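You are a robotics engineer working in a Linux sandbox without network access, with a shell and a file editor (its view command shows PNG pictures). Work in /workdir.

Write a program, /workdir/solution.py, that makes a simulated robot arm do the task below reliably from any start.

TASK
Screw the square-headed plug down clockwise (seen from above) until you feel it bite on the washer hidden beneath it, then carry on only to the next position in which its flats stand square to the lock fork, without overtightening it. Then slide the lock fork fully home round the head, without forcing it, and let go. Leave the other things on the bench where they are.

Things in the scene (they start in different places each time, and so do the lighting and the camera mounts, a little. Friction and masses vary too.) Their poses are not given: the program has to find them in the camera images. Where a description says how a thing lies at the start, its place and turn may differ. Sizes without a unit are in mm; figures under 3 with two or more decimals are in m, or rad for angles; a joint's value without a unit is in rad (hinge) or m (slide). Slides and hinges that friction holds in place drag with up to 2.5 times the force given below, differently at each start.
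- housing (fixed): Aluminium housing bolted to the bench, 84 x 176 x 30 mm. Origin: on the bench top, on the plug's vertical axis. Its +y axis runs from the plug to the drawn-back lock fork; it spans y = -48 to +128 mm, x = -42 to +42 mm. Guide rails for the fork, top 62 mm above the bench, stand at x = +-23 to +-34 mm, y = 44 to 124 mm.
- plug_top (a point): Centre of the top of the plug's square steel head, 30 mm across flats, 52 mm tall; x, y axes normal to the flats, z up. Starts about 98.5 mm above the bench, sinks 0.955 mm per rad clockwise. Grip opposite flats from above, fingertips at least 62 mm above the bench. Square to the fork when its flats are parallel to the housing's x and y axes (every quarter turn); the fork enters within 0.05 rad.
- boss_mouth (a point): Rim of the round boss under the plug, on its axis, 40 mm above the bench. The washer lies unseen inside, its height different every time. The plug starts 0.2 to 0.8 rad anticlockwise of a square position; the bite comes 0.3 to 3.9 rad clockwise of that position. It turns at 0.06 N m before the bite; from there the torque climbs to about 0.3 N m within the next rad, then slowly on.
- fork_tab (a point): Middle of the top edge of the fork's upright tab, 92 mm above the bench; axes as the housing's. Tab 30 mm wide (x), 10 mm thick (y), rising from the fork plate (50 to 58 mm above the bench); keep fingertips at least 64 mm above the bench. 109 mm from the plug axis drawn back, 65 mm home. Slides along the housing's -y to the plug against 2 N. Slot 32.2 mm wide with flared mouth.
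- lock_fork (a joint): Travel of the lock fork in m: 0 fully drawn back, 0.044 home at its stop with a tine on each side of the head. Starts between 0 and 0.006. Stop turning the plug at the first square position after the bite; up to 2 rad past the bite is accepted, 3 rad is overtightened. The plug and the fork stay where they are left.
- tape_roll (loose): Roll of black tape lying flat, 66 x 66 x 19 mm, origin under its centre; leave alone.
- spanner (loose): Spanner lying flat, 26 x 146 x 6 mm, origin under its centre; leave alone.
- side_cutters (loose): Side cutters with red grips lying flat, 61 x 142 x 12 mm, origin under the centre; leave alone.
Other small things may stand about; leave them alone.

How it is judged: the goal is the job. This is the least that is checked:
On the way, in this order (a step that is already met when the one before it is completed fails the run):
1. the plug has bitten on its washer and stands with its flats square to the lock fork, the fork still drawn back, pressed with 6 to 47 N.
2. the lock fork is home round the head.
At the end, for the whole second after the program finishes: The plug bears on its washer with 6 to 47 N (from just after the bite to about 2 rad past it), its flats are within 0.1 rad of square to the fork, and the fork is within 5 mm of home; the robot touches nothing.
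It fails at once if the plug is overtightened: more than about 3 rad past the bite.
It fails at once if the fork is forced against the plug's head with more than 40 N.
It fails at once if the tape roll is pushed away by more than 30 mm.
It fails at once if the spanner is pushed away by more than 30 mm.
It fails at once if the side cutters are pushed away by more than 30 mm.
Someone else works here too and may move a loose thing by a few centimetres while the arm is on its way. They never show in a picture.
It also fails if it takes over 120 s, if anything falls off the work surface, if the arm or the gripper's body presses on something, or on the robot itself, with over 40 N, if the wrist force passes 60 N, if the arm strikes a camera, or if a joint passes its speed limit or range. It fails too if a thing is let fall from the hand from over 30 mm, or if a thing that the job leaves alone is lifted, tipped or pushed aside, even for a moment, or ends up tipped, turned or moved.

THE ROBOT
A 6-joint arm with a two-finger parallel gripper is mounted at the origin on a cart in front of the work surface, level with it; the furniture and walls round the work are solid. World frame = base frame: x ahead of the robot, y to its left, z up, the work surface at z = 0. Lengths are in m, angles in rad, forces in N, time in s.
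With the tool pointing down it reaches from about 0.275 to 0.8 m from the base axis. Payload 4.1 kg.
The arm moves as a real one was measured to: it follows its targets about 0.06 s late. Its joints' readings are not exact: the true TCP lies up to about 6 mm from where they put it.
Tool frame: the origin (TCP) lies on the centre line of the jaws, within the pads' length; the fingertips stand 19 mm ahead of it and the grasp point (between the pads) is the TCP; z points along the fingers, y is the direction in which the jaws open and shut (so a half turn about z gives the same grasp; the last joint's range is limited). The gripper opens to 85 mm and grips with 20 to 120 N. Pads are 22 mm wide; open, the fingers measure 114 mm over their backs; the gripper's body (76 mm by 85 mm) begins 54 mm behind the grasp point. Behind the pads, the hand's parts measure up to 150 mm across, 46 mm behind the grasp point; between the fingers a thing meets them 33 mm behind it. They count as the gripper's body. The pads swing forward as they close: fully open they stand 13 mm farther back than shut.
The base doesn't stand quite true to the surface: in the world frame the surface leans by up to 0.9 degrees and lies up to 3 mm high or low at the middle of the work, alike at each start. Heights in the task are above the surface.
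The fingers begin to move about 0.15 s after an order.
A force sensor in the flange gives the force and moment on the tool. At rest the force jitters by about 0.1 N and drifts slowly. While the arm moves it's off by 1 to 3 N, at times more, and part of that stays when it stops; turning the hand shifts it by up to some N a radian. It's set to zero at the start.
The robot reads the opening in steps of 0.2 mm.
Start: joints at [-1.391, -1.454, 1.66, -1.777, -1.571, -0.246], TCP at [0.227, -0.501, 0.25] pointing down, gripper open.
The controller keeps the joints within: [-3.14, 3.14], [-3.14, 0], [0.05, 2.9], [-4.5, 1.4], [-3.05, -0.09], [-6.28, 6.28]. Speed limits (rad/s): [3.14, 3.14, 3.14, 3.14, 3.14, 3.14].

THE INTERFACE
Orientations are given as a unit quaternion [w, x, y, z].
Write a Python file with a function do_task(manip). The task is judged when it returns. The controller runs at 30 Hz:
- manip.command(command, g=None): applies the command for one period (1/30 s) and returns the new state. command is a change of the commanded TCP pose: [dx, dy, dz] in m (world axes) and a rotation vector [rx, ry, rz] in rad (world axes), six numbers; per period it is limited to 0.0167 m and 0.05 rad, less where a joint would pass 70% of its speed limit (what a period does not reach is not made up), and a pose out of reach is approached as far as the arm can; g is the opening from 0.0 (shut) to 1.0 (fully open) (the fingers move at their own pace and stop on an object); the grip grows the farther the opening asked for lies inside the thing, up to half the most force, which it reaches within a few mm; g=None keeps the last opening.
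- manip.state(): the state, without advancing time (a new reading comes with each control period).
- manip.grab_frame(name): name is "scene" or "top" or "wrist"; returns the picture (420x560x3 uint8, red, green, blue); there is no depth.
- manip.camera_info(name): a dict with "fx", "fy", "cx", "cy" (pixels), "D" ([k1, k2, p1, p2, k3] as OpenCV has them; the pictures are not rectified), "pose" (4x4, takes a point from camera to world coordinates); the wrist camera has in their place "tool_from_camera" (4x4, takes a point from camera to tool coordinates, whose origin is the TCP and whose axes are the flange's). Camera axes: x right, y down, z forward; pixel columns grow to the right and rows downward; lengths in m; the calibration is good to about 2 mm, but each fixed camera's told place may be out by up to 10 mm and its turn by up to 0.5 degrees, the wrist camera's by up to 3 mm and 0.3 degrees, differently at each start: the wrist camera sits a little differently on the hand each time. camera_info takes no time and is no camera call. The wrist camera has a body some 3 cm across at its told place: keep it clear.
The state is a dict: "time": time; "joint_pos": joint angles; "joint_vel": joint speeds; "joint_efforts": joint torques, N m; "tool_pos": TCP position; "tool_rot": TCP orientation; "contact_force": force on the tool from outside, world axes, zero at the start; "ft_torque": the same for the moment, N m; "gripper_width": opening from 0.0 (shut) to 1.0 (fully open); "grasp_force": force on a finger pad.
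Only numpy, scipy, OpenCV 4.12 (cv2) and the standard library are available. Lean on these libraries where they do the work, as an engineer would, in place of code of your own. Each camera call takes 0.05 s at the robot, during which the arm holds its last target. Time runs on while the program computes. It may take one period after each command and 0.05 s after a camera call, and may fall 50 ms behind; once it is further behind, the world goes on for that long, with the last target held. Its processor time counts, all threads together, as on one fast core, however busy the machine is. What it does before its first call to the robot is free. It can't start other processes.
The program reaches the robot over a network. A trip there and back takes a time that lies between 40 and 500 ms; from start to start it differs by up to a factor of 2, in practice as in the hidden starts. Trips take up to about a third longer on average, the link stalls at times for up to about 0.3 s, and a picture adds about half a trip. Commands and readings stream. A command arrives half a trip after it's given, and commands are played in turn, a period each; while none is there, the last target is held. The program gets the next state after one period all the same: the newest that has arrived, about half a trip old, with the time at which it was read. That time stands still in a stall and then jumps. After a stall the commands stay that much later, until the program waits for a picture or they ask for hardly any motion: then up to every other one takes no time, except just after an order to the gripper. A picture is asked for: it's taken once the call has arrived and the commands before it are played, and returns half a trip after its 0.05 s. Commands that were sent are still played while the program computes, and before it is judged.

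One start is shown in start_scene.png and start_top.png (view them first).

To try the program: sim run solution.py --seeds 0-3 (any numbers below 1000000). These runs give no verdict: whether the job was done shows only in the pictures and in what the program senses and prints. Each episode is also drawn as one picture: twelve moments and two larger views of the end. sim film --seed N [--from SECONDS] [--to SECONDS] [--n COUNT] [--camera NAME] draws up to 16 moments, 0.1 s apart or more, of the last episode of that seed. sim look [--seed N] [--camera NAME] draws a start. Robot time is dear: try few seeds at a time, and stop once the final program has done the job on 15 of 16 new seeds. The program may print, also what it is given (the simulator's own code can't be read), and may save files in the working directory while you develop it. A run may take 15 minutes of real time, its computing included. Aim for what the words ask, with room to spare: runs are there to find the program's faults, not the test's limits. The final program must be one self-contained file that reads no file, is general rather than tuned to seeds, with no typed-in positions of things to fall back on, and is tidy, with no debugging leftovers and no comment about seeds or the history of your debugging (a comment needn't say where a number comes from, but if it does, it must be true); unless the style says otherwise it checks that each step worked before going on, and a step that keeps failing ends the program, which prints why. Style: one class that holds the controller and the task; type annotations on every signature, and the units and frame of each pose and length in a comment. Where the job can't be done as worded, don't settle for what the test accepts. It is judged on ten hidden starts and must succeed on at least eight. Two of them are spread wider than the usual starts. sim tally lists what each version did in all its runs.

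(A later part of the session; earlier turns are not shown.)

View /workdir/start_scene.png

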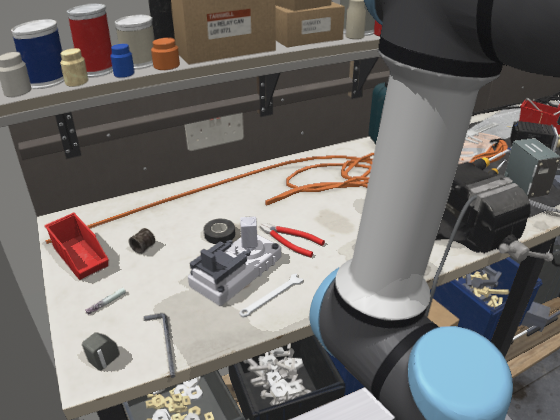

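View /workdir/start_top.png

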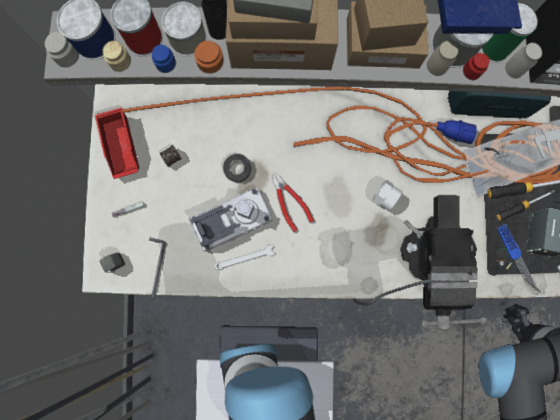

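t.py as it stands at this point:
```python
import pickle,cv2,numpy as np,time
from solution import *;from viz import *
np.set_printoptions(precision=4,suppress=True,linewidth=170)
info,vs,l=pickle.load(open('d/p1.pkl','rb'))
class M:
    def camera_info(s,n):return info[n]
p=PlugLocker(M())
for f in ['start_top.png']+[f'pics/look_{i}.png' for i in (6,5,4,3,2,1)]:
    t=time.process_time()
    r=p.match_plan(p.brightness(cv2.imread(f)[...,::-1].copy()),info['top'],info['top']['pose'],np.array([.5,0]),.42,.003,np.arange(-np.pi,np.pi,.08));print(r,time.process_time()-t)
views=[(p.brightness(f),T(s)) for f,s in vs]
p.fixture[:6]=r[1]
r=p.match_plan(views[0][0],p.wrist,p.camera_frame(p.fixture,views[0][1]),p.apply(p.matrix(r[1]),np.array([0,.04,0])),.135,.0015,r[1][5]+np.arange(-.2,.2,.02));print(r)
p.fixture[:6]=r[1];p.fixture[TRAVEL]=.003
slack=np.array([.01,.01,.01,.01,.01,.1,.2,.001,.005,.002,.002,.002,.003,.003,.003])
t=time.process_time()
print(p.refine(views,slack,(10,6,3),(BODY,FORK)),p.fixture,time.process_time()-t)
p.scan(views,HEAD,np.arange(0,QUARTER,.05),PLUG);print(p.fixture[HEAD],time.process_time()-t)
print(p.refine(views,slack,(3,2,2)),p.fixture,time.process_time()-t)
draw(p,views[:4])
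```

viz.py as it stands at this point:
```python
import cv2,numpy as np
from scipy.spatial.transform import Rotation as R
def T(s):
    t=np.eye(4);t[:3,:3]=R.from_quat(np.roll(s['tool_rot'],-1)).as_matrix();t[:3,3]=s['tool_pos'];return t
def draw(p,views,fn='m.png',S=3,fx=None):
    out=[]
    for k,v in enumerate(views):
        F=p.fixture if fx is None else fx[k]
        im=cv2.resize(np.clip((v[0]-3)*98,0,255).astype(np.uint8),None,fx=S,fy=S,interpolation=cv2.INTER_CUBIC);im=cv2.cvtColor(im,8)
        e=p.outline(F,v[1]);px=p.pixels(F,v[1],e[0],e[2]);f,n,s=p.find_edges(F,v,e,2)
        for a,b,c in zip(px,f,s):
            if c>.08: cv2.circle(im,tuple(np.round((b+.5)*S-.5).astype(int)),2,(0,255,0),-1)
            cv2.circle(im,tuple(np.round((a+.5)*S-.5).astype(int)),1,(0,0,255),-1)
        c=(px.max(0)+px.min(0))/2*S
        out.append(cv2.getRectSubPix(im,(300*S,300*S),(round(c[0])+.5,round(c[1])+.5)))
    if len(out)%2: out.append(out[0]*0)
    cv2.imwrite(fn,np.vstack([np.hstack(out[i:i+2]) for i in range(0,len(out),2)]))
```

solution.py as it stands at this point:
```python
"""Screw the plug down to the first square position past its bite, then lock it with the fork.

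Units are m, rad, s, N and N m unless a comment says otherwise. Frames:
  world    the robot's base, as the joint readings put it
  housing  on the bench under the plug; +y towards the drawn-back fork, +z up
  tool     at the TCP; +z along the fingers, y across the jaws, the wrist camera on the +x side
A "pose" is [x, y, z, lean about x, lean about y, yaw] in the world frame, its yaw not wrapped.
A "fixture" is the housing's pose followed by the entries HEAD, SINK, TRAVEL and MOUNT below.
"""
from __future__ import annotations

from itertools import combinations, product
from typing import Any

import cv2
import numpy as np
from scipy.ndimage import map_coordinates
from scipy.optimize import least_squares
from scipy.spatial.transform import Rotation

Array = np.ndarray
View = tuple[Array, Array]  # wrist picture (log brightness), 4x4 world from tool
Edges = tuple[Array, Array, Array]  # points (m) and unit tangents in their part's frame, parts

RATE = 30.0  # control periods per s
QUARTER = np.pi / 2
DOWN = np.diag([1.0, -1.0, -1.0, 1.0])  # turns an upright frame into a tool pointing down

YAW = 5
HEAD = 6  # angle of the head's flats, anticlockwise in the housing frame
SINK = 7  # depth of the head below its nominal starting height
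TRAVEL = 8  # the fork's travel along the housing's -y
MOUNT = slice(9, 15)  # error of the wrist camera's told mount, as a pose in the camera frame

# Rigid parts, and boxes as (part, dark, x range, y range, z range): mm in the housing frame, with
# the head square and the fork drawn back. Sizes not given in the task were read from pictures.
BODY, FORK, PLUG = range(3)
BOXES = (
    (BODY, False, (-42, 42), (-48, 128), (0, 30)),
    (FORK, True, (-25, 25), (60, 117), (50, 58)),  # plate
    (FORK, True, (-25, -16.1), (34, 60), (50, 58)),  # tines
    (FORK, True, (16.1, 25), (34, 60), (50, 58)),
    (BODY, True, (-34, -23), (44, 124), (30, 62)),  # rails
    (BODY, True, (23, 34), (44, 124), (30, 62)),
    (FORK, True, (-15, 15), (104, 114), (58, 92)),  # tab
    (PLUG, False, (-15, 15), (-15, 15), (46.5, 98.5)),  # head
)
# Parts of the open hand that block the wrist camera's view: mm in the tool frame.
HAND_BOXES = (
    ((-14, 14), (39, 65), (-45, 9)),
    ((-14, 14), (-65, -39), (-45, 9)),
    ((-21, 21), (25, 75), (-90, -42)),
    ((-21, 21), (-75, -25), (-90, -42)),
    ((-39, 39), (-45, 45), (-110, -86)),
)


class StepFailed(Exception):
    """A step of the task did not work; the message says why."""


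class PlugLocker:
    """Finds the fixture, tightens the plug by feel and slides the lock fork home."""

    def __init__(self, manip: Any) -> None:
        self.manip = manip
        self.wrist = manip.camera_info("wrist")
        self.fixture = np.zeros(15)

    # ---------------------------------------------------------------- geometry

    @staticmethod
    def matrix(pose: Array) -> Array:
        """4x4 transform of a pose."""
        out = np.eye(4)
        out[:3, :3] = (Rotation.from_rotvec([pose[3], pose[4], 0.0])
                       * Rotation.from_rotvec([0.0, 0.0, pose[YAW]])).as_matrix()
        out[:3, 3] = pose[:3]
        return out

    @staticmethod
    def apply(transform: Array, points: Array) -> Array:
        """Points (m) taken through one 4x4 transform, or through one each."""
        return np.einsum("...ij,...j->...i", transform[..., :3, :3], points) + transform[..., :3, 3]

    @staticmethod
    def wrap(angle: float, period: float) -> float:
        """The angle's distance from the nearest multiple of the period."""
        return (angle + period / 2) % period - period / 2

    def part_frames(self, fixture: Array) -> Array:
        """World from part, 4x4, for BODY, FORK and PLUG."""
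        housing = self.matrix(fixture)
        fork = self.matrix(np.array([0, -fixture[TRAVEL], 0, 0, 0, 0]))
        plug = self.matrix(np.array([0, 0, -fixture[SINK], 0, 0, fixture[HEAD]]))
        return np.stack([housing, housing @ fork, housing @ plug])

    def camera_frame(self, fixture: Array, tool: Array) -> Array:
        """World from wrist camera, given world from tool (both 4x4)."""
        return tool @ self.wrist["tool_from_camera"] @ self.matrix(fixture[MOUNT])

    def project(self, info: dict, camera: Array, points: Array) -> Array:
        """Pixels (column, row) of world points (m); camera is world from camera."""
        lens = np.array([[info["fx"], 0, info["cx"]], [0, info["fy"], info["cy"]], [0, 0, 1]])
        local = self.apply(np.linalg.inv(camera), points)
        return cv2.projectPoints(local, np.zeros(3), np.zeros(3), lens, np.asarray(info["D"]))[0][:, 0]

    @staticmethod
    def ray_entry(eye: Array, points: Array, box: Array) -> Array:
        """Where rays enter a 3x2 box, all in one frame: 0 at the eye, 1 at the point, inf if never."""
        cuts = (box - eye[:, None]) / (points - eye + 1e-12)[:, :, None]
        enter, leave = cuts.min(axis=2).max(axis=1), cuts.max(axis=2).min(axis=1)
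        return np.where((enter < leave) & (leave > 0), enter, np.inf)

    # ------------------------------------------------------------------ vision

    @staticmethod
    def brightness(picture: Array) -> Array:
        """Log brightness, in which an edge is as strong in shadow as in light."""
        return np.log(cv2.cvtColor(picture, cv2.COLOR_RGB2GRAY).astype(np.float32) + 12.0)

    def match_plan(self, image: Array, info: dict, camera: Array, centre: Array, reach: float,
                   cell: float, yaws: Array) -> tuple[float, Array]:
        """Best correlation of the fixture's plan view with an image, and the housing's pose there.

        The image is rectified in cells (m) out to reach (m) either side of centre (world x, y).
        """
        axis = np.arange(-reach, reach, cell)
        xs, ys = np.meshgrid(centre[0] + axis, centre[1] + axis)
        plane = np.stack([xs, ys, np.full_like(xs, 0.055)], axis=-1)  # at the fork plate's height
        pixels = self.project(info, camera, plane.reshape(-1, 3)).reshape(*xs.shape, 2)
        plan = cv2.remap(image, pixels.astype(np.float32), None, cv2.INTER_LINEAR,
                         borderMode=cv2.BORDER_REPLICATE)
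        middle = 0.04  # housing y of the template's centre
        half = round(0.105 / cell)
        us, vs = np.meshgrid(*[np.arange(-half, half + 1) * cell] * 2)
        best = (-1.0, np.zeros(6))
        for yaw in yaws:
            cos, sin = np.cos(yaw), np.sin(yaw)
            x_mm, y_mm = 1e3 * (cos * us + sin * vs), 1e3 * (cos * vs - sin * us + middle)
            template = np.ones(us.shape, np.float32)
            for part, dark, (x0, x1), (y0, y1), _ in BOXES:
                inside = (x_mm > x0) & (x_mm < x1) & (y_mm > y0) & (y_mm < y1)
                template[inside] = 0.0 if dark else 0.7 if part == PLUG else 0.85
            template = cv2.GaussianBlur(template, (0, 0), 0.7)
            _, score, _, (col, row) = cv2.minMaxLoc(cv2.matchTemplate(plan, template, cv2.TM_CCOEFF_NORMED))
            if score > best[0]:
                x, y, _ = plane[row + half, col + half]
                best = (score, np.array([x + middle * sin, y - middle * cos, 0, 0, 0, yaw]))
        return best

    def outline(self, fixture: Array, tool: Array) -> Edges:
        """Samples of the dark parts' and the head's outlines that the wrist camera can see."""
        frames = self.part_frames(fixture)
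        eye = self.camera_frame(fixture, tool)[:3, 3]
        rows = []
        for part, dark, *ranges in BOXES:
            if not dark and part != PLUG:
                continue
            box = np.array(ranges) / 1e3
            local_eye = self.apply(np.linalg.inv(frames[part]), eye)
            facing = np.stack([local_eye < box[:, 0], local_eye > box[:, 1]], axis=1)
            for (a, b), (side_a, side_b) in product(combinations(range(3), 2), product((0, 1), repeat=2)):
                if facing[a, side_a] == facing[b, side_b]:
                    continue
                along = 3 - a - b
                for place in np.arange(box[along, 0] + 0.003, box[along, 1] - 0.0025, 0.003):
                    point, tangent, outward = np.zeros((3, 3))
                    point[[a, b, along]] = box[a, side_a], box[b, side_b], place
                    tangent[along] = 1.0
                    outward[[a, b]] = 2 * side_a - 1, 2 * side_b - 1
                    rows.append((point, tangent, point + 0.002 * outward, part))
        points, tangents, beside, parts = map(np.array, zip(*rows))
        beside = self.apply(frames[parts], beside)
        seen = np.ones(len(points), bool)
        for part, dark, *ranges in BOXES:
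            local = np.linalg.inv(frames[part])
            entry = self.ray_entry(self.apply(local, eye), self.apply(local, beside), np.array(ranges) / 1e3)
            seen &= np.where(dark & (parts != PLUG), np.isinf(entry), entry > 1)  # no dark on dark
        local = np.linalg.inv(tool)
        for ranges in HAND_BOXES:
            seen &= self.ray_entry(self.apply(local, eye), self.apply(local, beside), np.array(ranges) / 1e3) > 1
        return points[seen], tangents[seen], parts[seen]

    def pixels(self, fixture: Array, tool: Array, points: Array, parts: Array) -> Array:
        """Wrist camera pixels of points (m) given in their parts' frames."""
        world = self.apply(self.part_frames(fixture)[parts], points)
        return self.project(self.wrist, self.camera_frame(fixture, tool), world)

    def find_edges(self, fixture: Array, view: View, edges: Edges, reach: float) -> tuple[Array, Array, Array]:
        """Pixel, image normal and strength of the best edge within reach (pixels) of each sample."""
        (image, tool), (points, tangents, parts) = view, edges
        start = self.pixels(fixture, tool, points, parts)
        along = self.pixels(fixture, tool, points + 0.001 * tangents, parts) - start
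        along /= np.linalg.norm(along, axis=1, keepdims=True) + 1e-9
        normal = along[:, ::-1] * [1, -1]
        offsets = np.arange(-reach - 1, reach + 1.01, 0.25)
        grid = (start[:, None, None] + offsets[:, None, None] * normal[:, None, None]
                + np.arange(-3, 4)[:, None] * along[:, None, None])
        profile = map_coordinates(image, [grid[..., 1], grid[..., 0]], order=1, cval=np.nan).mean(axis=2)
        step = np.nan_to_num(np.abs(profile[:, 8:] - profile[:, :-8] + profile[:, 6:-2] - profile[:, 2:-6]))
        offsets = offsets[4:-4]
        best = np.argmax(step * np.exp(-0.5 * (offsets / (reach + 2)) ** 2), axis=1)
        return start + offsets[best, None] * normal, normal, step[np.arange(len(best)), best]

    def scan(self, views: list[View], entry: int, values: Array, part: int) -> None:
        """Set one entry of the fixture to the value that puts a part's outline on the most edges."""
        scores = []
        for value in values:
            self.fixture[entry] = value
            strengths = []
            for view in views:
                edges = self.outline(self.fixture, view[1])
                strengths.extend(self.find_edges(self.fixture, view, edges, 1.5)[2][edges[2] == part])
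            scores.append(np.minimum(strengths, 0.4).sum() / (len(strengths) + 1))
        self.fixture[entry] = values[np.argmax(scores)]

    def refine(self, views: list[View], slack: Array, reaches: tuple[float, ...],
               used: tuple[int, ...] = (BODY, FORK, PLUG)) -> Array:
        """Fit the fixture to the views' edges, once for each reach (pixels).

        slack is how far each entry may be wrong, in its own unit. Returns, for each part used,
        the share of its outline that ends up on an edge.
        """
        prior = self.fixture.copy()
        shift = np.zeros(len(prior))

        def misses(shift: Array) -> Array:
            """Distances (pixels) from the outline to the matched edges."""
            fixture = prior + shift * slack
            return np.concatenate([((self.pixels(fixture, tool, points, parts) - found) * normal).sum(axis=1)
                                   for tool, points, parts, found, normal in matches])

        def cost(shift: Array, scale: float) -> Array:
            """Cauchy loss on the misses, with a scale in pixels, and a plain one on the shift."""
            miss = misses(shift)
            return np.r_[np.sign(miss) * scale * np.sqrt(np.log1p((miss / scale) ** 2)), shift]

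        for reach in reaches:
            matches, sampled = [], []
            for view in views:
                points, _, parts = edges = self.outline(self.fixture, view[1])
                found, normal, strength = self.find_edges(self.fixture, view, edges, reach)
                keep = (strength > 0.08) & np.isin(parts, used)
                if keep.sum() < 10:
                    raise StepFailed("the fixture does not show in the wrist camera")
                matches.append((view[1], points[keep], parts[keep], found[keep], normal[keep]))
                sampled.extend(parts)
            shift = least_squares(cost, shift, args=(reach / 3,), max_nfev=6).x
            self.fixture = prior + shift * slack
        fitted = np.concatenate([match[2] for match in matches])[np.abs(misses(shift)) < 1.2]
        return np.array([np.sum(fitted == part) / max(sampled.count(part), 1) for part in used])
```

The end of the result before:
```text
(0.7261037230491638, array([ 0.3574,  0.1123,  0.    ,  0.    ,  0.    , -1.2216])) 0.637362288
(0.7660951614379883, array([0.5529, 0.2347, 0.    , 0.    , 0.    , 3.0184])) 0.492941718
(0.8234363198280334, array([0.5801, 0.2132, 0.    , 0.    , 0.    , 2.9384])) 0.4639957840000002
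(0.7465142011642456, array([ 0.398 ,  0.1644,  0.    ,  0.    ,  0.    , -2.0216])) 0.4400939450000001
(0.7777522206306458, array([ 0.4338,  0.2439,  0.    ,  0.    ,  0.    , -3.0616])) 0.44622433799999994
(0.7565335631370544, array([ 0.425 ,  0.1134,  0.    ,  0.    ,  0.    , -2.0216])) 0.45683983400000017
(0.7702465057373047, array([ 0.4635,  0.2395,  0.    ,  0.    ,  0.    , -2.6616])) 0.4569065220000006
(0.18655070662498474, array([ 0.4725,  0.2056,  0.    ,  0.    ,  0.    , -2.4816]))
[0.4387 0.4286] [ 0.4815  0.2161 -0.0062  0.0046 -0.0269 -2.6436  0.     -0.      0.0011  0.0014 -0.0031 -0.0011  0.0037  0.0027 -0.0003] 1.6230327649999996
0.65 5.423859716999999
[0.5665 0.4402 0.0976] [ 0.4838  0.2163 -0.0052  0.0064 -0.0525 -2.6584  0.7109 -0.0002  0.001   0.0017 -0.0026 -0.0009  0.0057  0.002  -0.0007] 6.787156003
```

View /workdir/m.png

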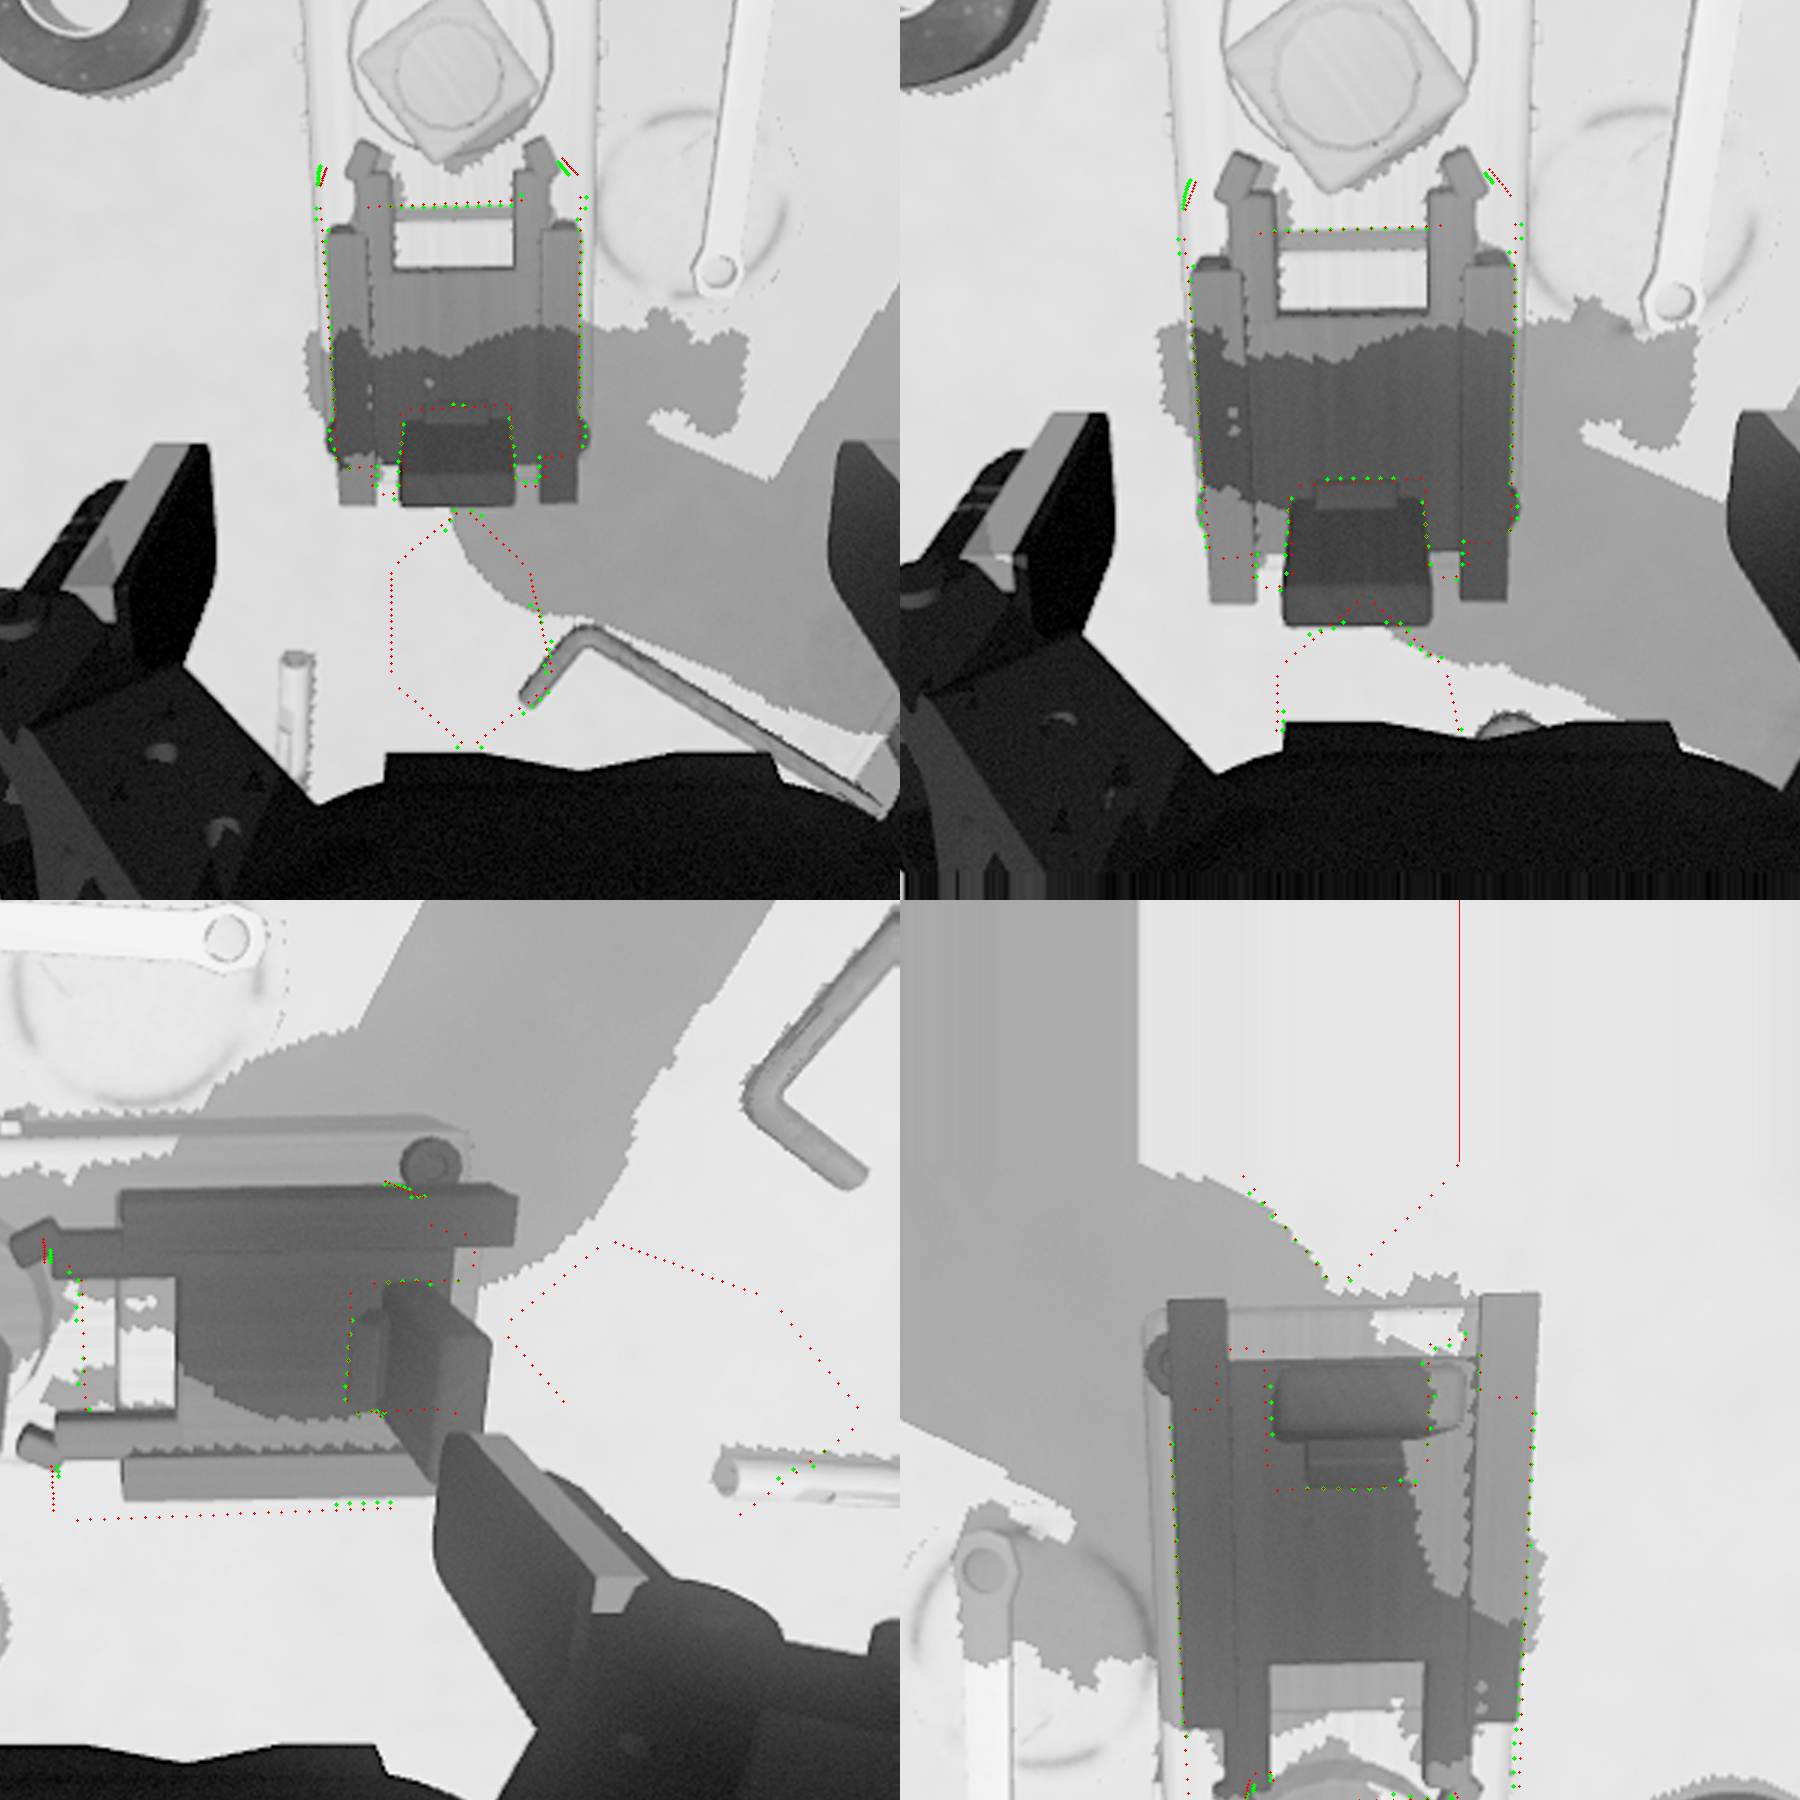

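```bash
cd /workdir; python3 - <<'E'
s=open('solution.py').read()
a=s.index("        middle = 0.04  #");b=s.index("            if score > best[0]:")
s=s[:a]+'''        plan = self.band_pass(plan, cell)
        middle = 0.04  # housing y of the template's centre
        half = round(0.105 / cell)
        us, vs = np.meshgrid(*[np.arange(-half, half + 1) * cell] * 2)
        best = (-1.0, np.zeros(6))
        for yaw in yaws:
            cos, sin = np.cos(yaw), np.sin(yaw)
            x_mm, y_mm = 1e3 * (cos * us + sin * vs), 1e3 * (cos * vs - sin * us + middle)
            drawn = np.zeros(us.shape, np.float32)
            for x, y in SCREWS:
                drawn[np.hypot(x_mm - x, y_mm - y) < SCREW_RADIUS] = -1.0
            for part, dark, (x0, x1), (y0, y1), _ in BOXES[1:]:
                y_part = y_mm + 1e3 * self.fixture[TRAVEL] * (part == FORK)
                drawn[(x_mm > x0) & (x_mm < x1) & (y_part > y0) & (y_part < y1)] = -1.0 if dark else -0.3
            mask = ((np.abs(x_mm) < 48) & (np.abs(y_mm - 1e3 * middle) < 94)).astype(np.float32)
            template = self.band_pass(drawn, cell) * mask
            energy = cv2.matchTemplate(plan ** 2 + 0.05 ** 2, mask, cv2.TM_CCORR) * np.sum(template ** 2)
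            _, score, _, (col, row) = cv2.minMaxLoc(cv2.matchTemplate(plan, template, cv2.TM_CCORR) / np.sqrt(energy))
'''+s[b:]
s=s.replace('''    def match_plan(''','''    @staticmethod
    def band_pass(plan: Array, cell: float) -> Array:
        """A plan view in cells (m), without its pixel noise and its broad shading."""
        return cv2.GaussianBlur(plan, (0, 0), 0.8) - cv2.GaussianBlur(plan, (0, 0), 0.01 / cell)

    def match_plan(''')
s=s.replace('''# Parts of the open hand''','''SCREWS = tuple(product((-34, 34), (-36, 116)))  # dark heads on the housing's top: x, y in mm
SCREW_RADIUS = 6.0  # mm
# Parts of the open hand''')
open('solution.py','w').write(s)
E
sed -i 's/^p=PlugLocker(M())/p=PlugLocker(M());p.fixture[TRAVEL]=.003/' t.py; OMP_NUM_THREADS=1 python3 t.py
```

View /workdir/m.png

```text
(0.5775095820426941, array([0.4728, 0.0648, 0.    , 0.    , 0.    , 0.3784])) 0.7951141479999999
(0.6140071749687195, array([ 0.5288,  0.0717,  0.    ,  0.    ,  0.    , -0.1816])) 0.7991980700000001
(0.6457322239875793, array([ 0.5437,  0.0484,  0.    ,  0.    ,  0.    , -0.2616])) 0.6697891900000004
(0.716625988483429, array([ 0.4386,  0.0505,  0.    ,  0.    ,  0.    , -0.4216])) 0.7172369679999999
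(0.7328259944915771, array([0.4453, 0.0741, 0.    , 0.    , 0.    , 0.0584])) 0.6853640849999998
(0.5766162872314453, array([ 0.4656,  0.0025,  0.    ,  0.    ,  0.    , -0.4216])) 0.6873563850000002
(0.5762871503829956, array([0.5417, 0.0871, 0.    , 0.    , 0.    , 0.4584])) 0.6848840339999995
(0.5395231246948242, array([0.5522, 0.0811, 0.    , 0.    , 0.    , 0.4584]))
[0.7886 0.726 ] [ 0.5499  0.0808 -0.003  -0.0014  0.0118  0.471   0.     -0.      0.0037  0.0022 -0.0021 -0.0007 -0.0037  0.0006 -0.0014] 1.379725121999999
0.6000000000000001 5.297230890999999
[0.8256 0.6633 0.6809] [ 0.5503  0.0808 -0.0033 -0.002   0.0042  0.4716  0.5731  0.001   0.0036  0.0022 -0.0021 -0.0007 -0.0025  0.0004 -0.0025] 6.619743787
```

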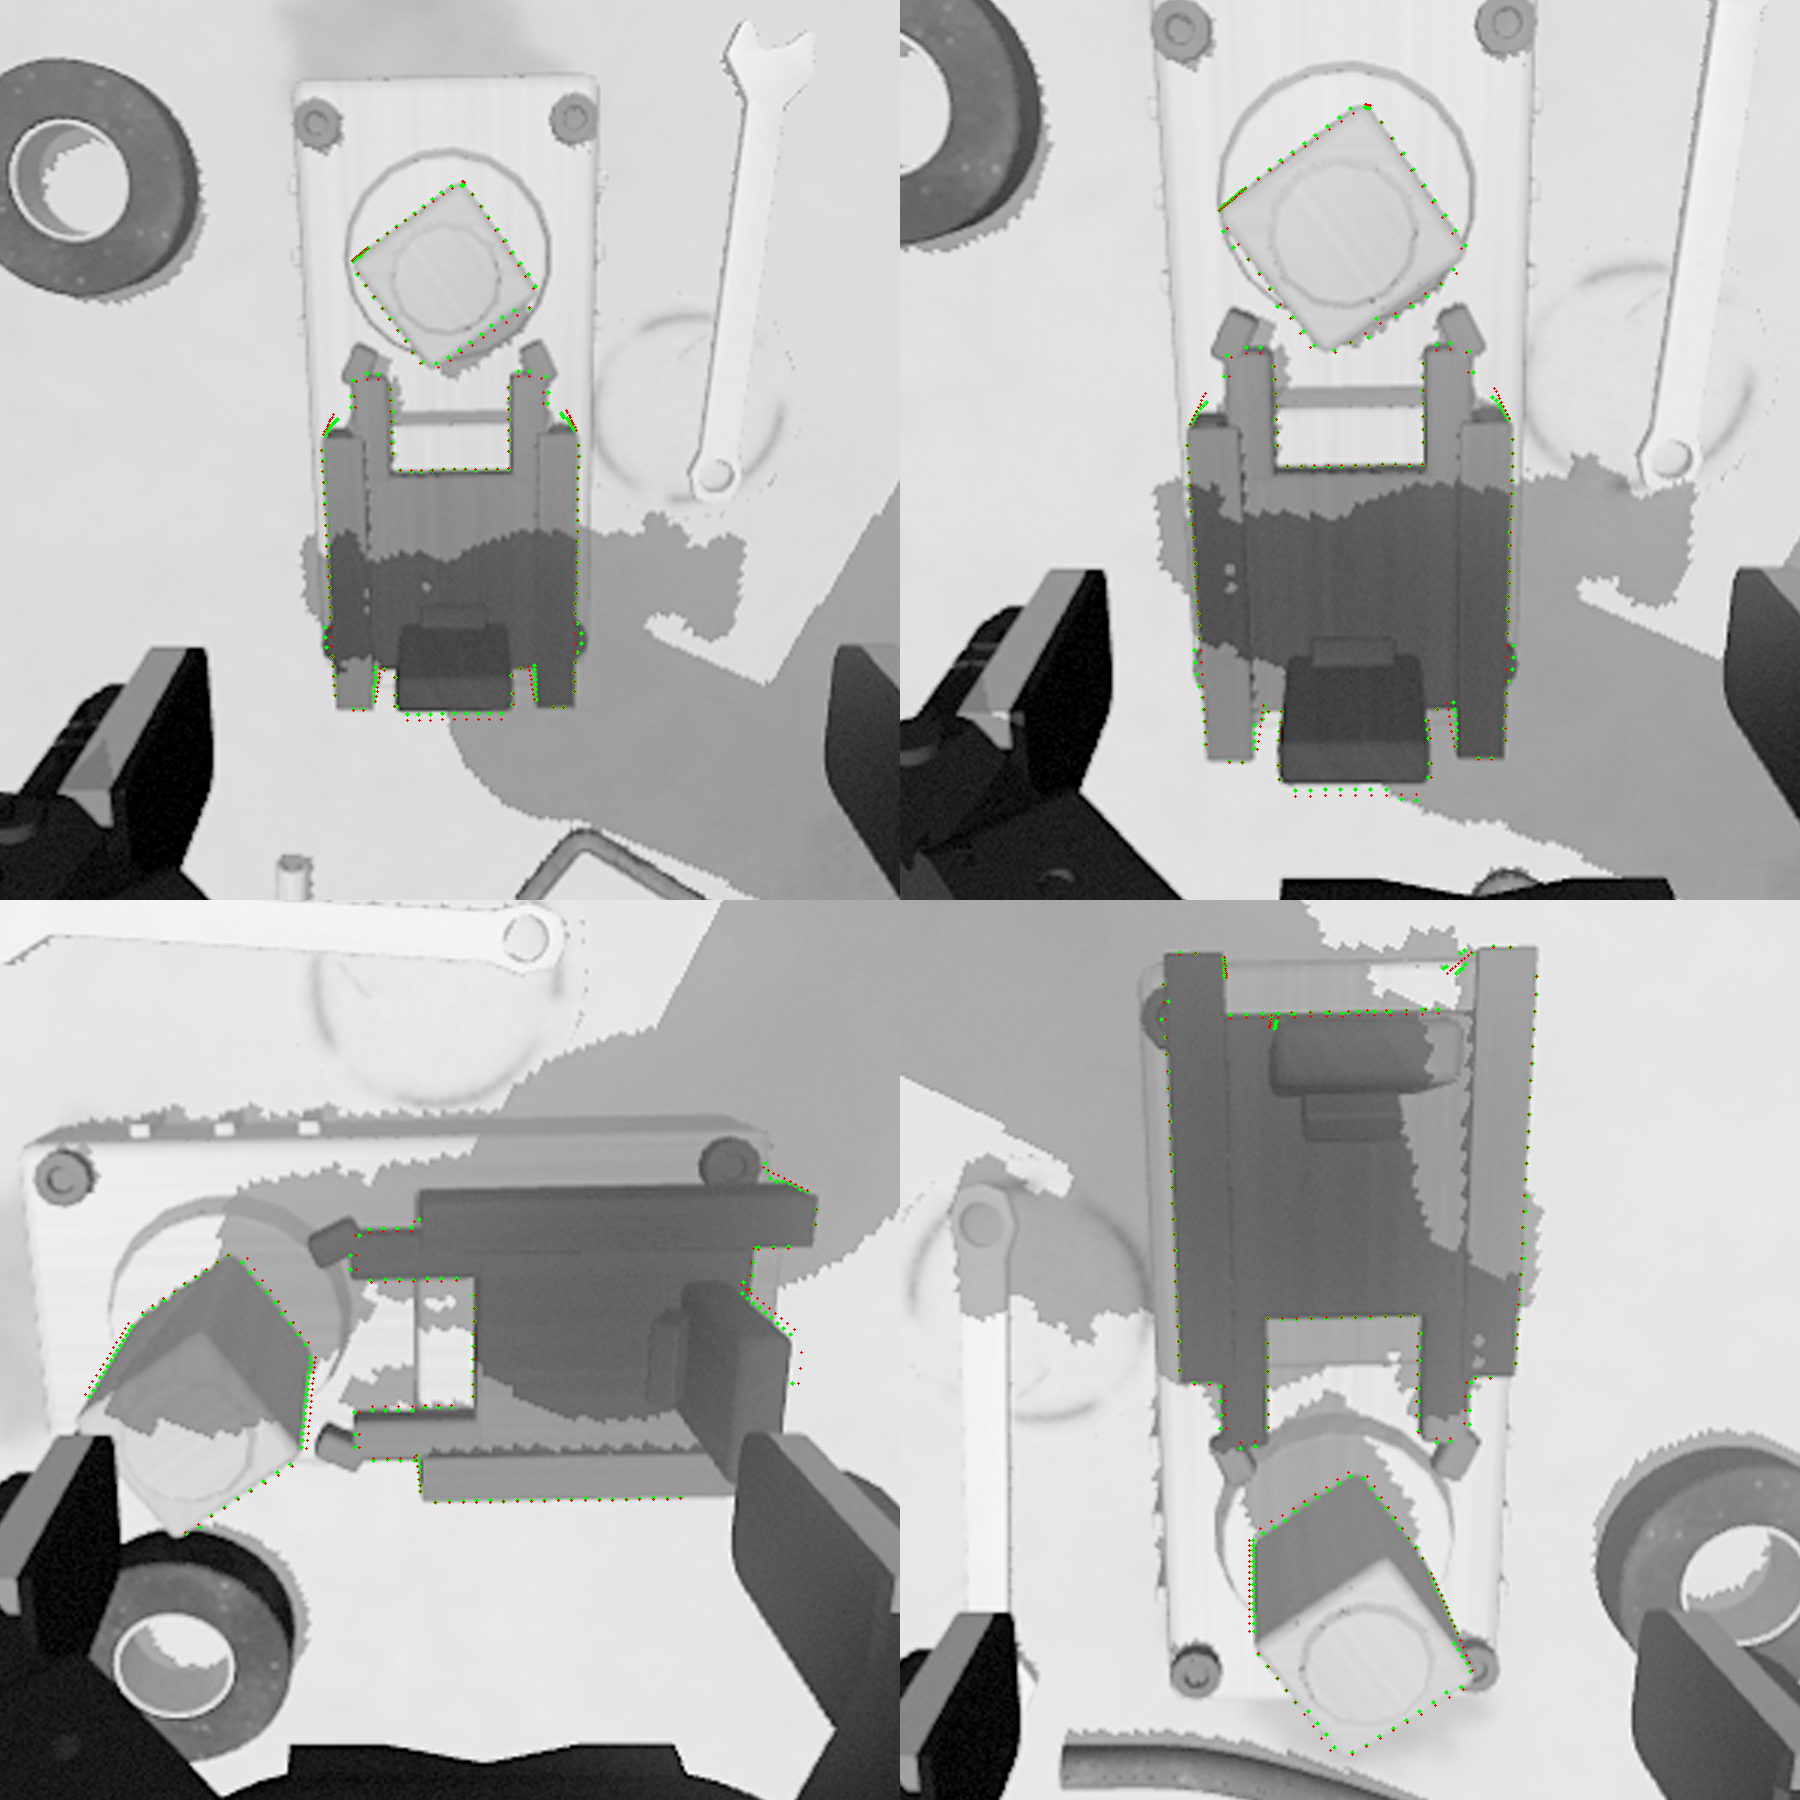

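```bash
cd /workdir; python3 - <<'E'
s=open('solution.py').read()
a=s.index("# Rigid parts, and boxes");b=s.index("# Parts of the open hand")
s=s[:a]+'''# Rigid parts, and boxes as (part, dark, edge radius, x range, y range, z range): mm in the housing
# frame, the head square and the fork drawn back. Sizes the task leaves out were read from pictures.
BODY, FORK, PLUG = PARTS = (0, 1, 2)
BOXES = (
    (BODY, True, 0.0, (-34, -23), (44, 124), (46, 62)),  # rails
    (BODY, True, 0.0, (23, 34), (44, 124), (46, 62)),
    (FORK, True, 0.0, (-25, 25), (61.5, 118), (50, 58)),  # plate
    (FORK, True, 0.0, (-25, -16.1), (35.5, 61.5), (50, 58)),  # tines
    (FORK, True, 0.0, (16.1, 25), (35.5, 61.5), (50, 58)),
    (FORK, True, 2.0, (-15, 15), (104, 114), (58, 92)),  # tab
    (PLUG, False, 2.0, (-15, 15), (-15, 15), (46.5, 98.5)),  # head
)
SCREWS = ((-34, -38), (34, -38))  # dark screw heads beside the plug: mm in the housing frame
SCREW_RADIUS, SCREW_FOOT, SCREW_TOP = 6.0, 30.0, 34.0  # mm
'''+s[b:]
s=s.replace("for part, dark, (x0, x1), (y0, y1), _ in BOXES[1:]","for part, dark, _, (x0, x1), (y0, y1), _ in BOXES")
a=s.index("    def outline(");b=s.index("    def pixels(")
s=s[:a]+'''    @staticmethod
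    def box_outline(box: Array, radius: float, eye: Array) -> Array:
        """Rows of (point, tangent, outward) round a 3x2 box with rounded edges; m in the box's frame."""
        facing = np.stack([eye < box[:, 0], eye > box[:, 1]], axis=1)
        rows = []
        for (a, b), (side_a, side_b) in product(combinations(range(3), 2), product((0, 1), repeat=2)):
            if facing[a, side_a] == facing[b, side_b]:
                continue
            corner, diagonal = np.zeros((2, 3))
            corner[[a, b]] = box[a, side_a], box[b, side_b]
            diagonal[[a, b]] = 2 * side_a - 1, 2 * side_b - 1
            tangent, (start, end) = np.eye(3)[3 - a - b], box[3 - a - b]
            outward = np.cross(tangent, corner - eye)
            outward *= np.sign(outward @ diagonal) / np.linalg.norm(outward)
            corner += radius * (outward - diagonal)
            rows += [(corner + place * tangent, tangent, outward)
                     for place in np.arange(start + 0.003, end - 0.0025, 0.003)]
        return np.array(rows)

    @staticmethod
    def screw_outline(centre: Array, eye: Array) -> Array:
        """Rows of (point, tangent, outward) round a screw head at centre (x, y); m in the housing frame."""
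        angles = np.linspace(0, 2 * np.pi, 20, endpoint=False)
        outward = np.c_[np.cos(angles), np.sin(angles), np.zeros(len(angles))]
        points = np.r_[centre, 0] + outward * SCREW_RADIUS / 1e3
        points[:, 2] = np.where(np.sum((eye - points) * outward, axis=1) > 0, SCREW_FOOT, SCREW_TOP) / 1e3
        return np.stack([points, np.cross(outward, [0, 0, 1]), outward], axis=1)

    def outline(self, tool: Array, used: tuple[int, ...]) -> Edges:
        """Samples of those outlines of the used parts that show in the wrist camera."""
        frames = self.part_frames(self.fixture)
        to_part, to_tool = np.linalg.inv(frames), np.linalg.inv(tool)
        eye = self.camera_frame(self.fixture, tool)[:3, 3]
        eyes = self.apply(to_part, eye)
        shapes = [(part, self.box_outline(np.array(ranges) / 1e3, radius / 1e3, eyes[part]))
                  for part, _, radius, *ranges in BOXES if part in used]
        shapes += [(BODY, self.screw_outline(np.array(centre) / 1e3, eyes[BODY]))
                   for centre in SCREWS if BODY in used]
        parts = np.concatenate([np.full(len(rows), part) for part, rows in shapes])
        points, tangents, outward = np.concatenate([rows for _, rows in shapes]).swapaxes(0, 1)
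        beside = self.apply(frames[parts], points + 0.0015 * outward)
        seen = np.ones(len(points), bool)
        for part, dark, _, *ranges in BOXES:
            entry = self.ray_entry(eyes[part], self.apply(to_part[part], beside), np.array(ranges) / 1e3)
            seen &= np.where(dark & (parts != PLUG), np.isinf(entry), entry > 1)  # dark on dark is lost
        for ranges in HAND_BOXES:
            seen &= self.ray_entry(self.apply(to_tool, eye), self.apply(to_tool, beside), np.array(ranges) / 1e3) > 1
        return points[seen], tangents[seen], parts[seen]

'''+s[b:]
s=s.replace('''            strengths = []
            for view in views:
                edges = self.outline(self.fixture, view[1])
                strengths.extend(self.find_edges(self.fixture, view, edges, 1.5)[2][edges[2] == part])
            scores.append(np.minimum(strengths, 0.4).sum() / (len(strengths) + 1))
''','''            strengths = [self.find_edges(view, self.outline(view[1], (part,)), 1.5)[2] for view in views]
            scores.append(np.minimum(np.concatenate(strengths), 0.4).mean())
''')
s=s.replace("def find_edges(self, fixture: Array, view","def find_edges(self, view").replace("start = self.pixels(fixture","start = self.pixels(self.fixture").replace("along = self.pixels(fixture","along = self.pixels(self.fixture")
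s=s.replace("self.outline(self.fixture, view[1])","self.outline(view[1], used)").replace("self.find_edges(self.fixture, view","self.find_edges(view").replace("keep = (strength > 0.08) & np.isin(parts, used)","keep = strength > 0.08").replace("= (BODY, FORK, PLUG)) -> Array","= PARTS) -> Array")
open('solution.py','w').write(s)
v=open('viz.py').read()
v=v.replace("e=p.outline(F,v[1])","p.fixture=F;e=p.outline(v[1],(0,1,2))").replace("find_edges(F,","find_edges(")
open('viz.py','w').write(v)
E
cat > t.py <<'E'
import pickle,cv2,numpy as np,time
import solution as S
from solution import *;from viz import *
np.set_printoptions(precision=4,suppress=True,linewidth=170)
info,vs,l=pickle.load(open('d/p1.pkl','rb'))
class M:
    def camera_info(s,n):return info[n]
p=PlugLocker(M())
views=[(p.brightness(f),T(s)) for f,s in vs]
p.fixture[:6]=[0.5522, 0.0811, 0.    , 0.    , 0.    , 0.4584];p.fixture[TRAVEL]=.003
slack=np.array([.01,.01,.01,.01,.01,.1,.2,.001,.005,.002,.002,.002,.003,.003,.003])
t=time.process_time()
print(p.refine(views,slack,(10,6,3),(BODY,FORK)),p.fixture,time.process_time()-t)
p.scan(views,HEAD,np.arange(0,QUARTER,.07),PLUG);print(p.fixture[HEAD],time.process_time()-t)
print(p.refine(views,slack,(3,2,2)),p.fixture,time.process_time()-t)
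draw(p,views[:4])
E
OMP_NUM_THREADS=1 python3 t.py
```

View /workdir/m.png

```text
[0.7939 0.7065] [ 0.5496  0.0818 -0.0024 -0.0054  0.0023  0.4679  0.     -0.      0.0064  0.0025 -0.0013 -0.0005 -0.0001 -0.0006 -0.0014] 1.1551229239999998
0.56 1.765488378
[0.8366 0.6937 0.9286] [ 0.5496  0.0815 -0.0041  0.0087  0.0151  0.4695  0.6053 -0.0008  0.0052  0.0023 -0.0012 -0.0005  0.0012  0.0002 -0.0007] 2.6155439659999997
```

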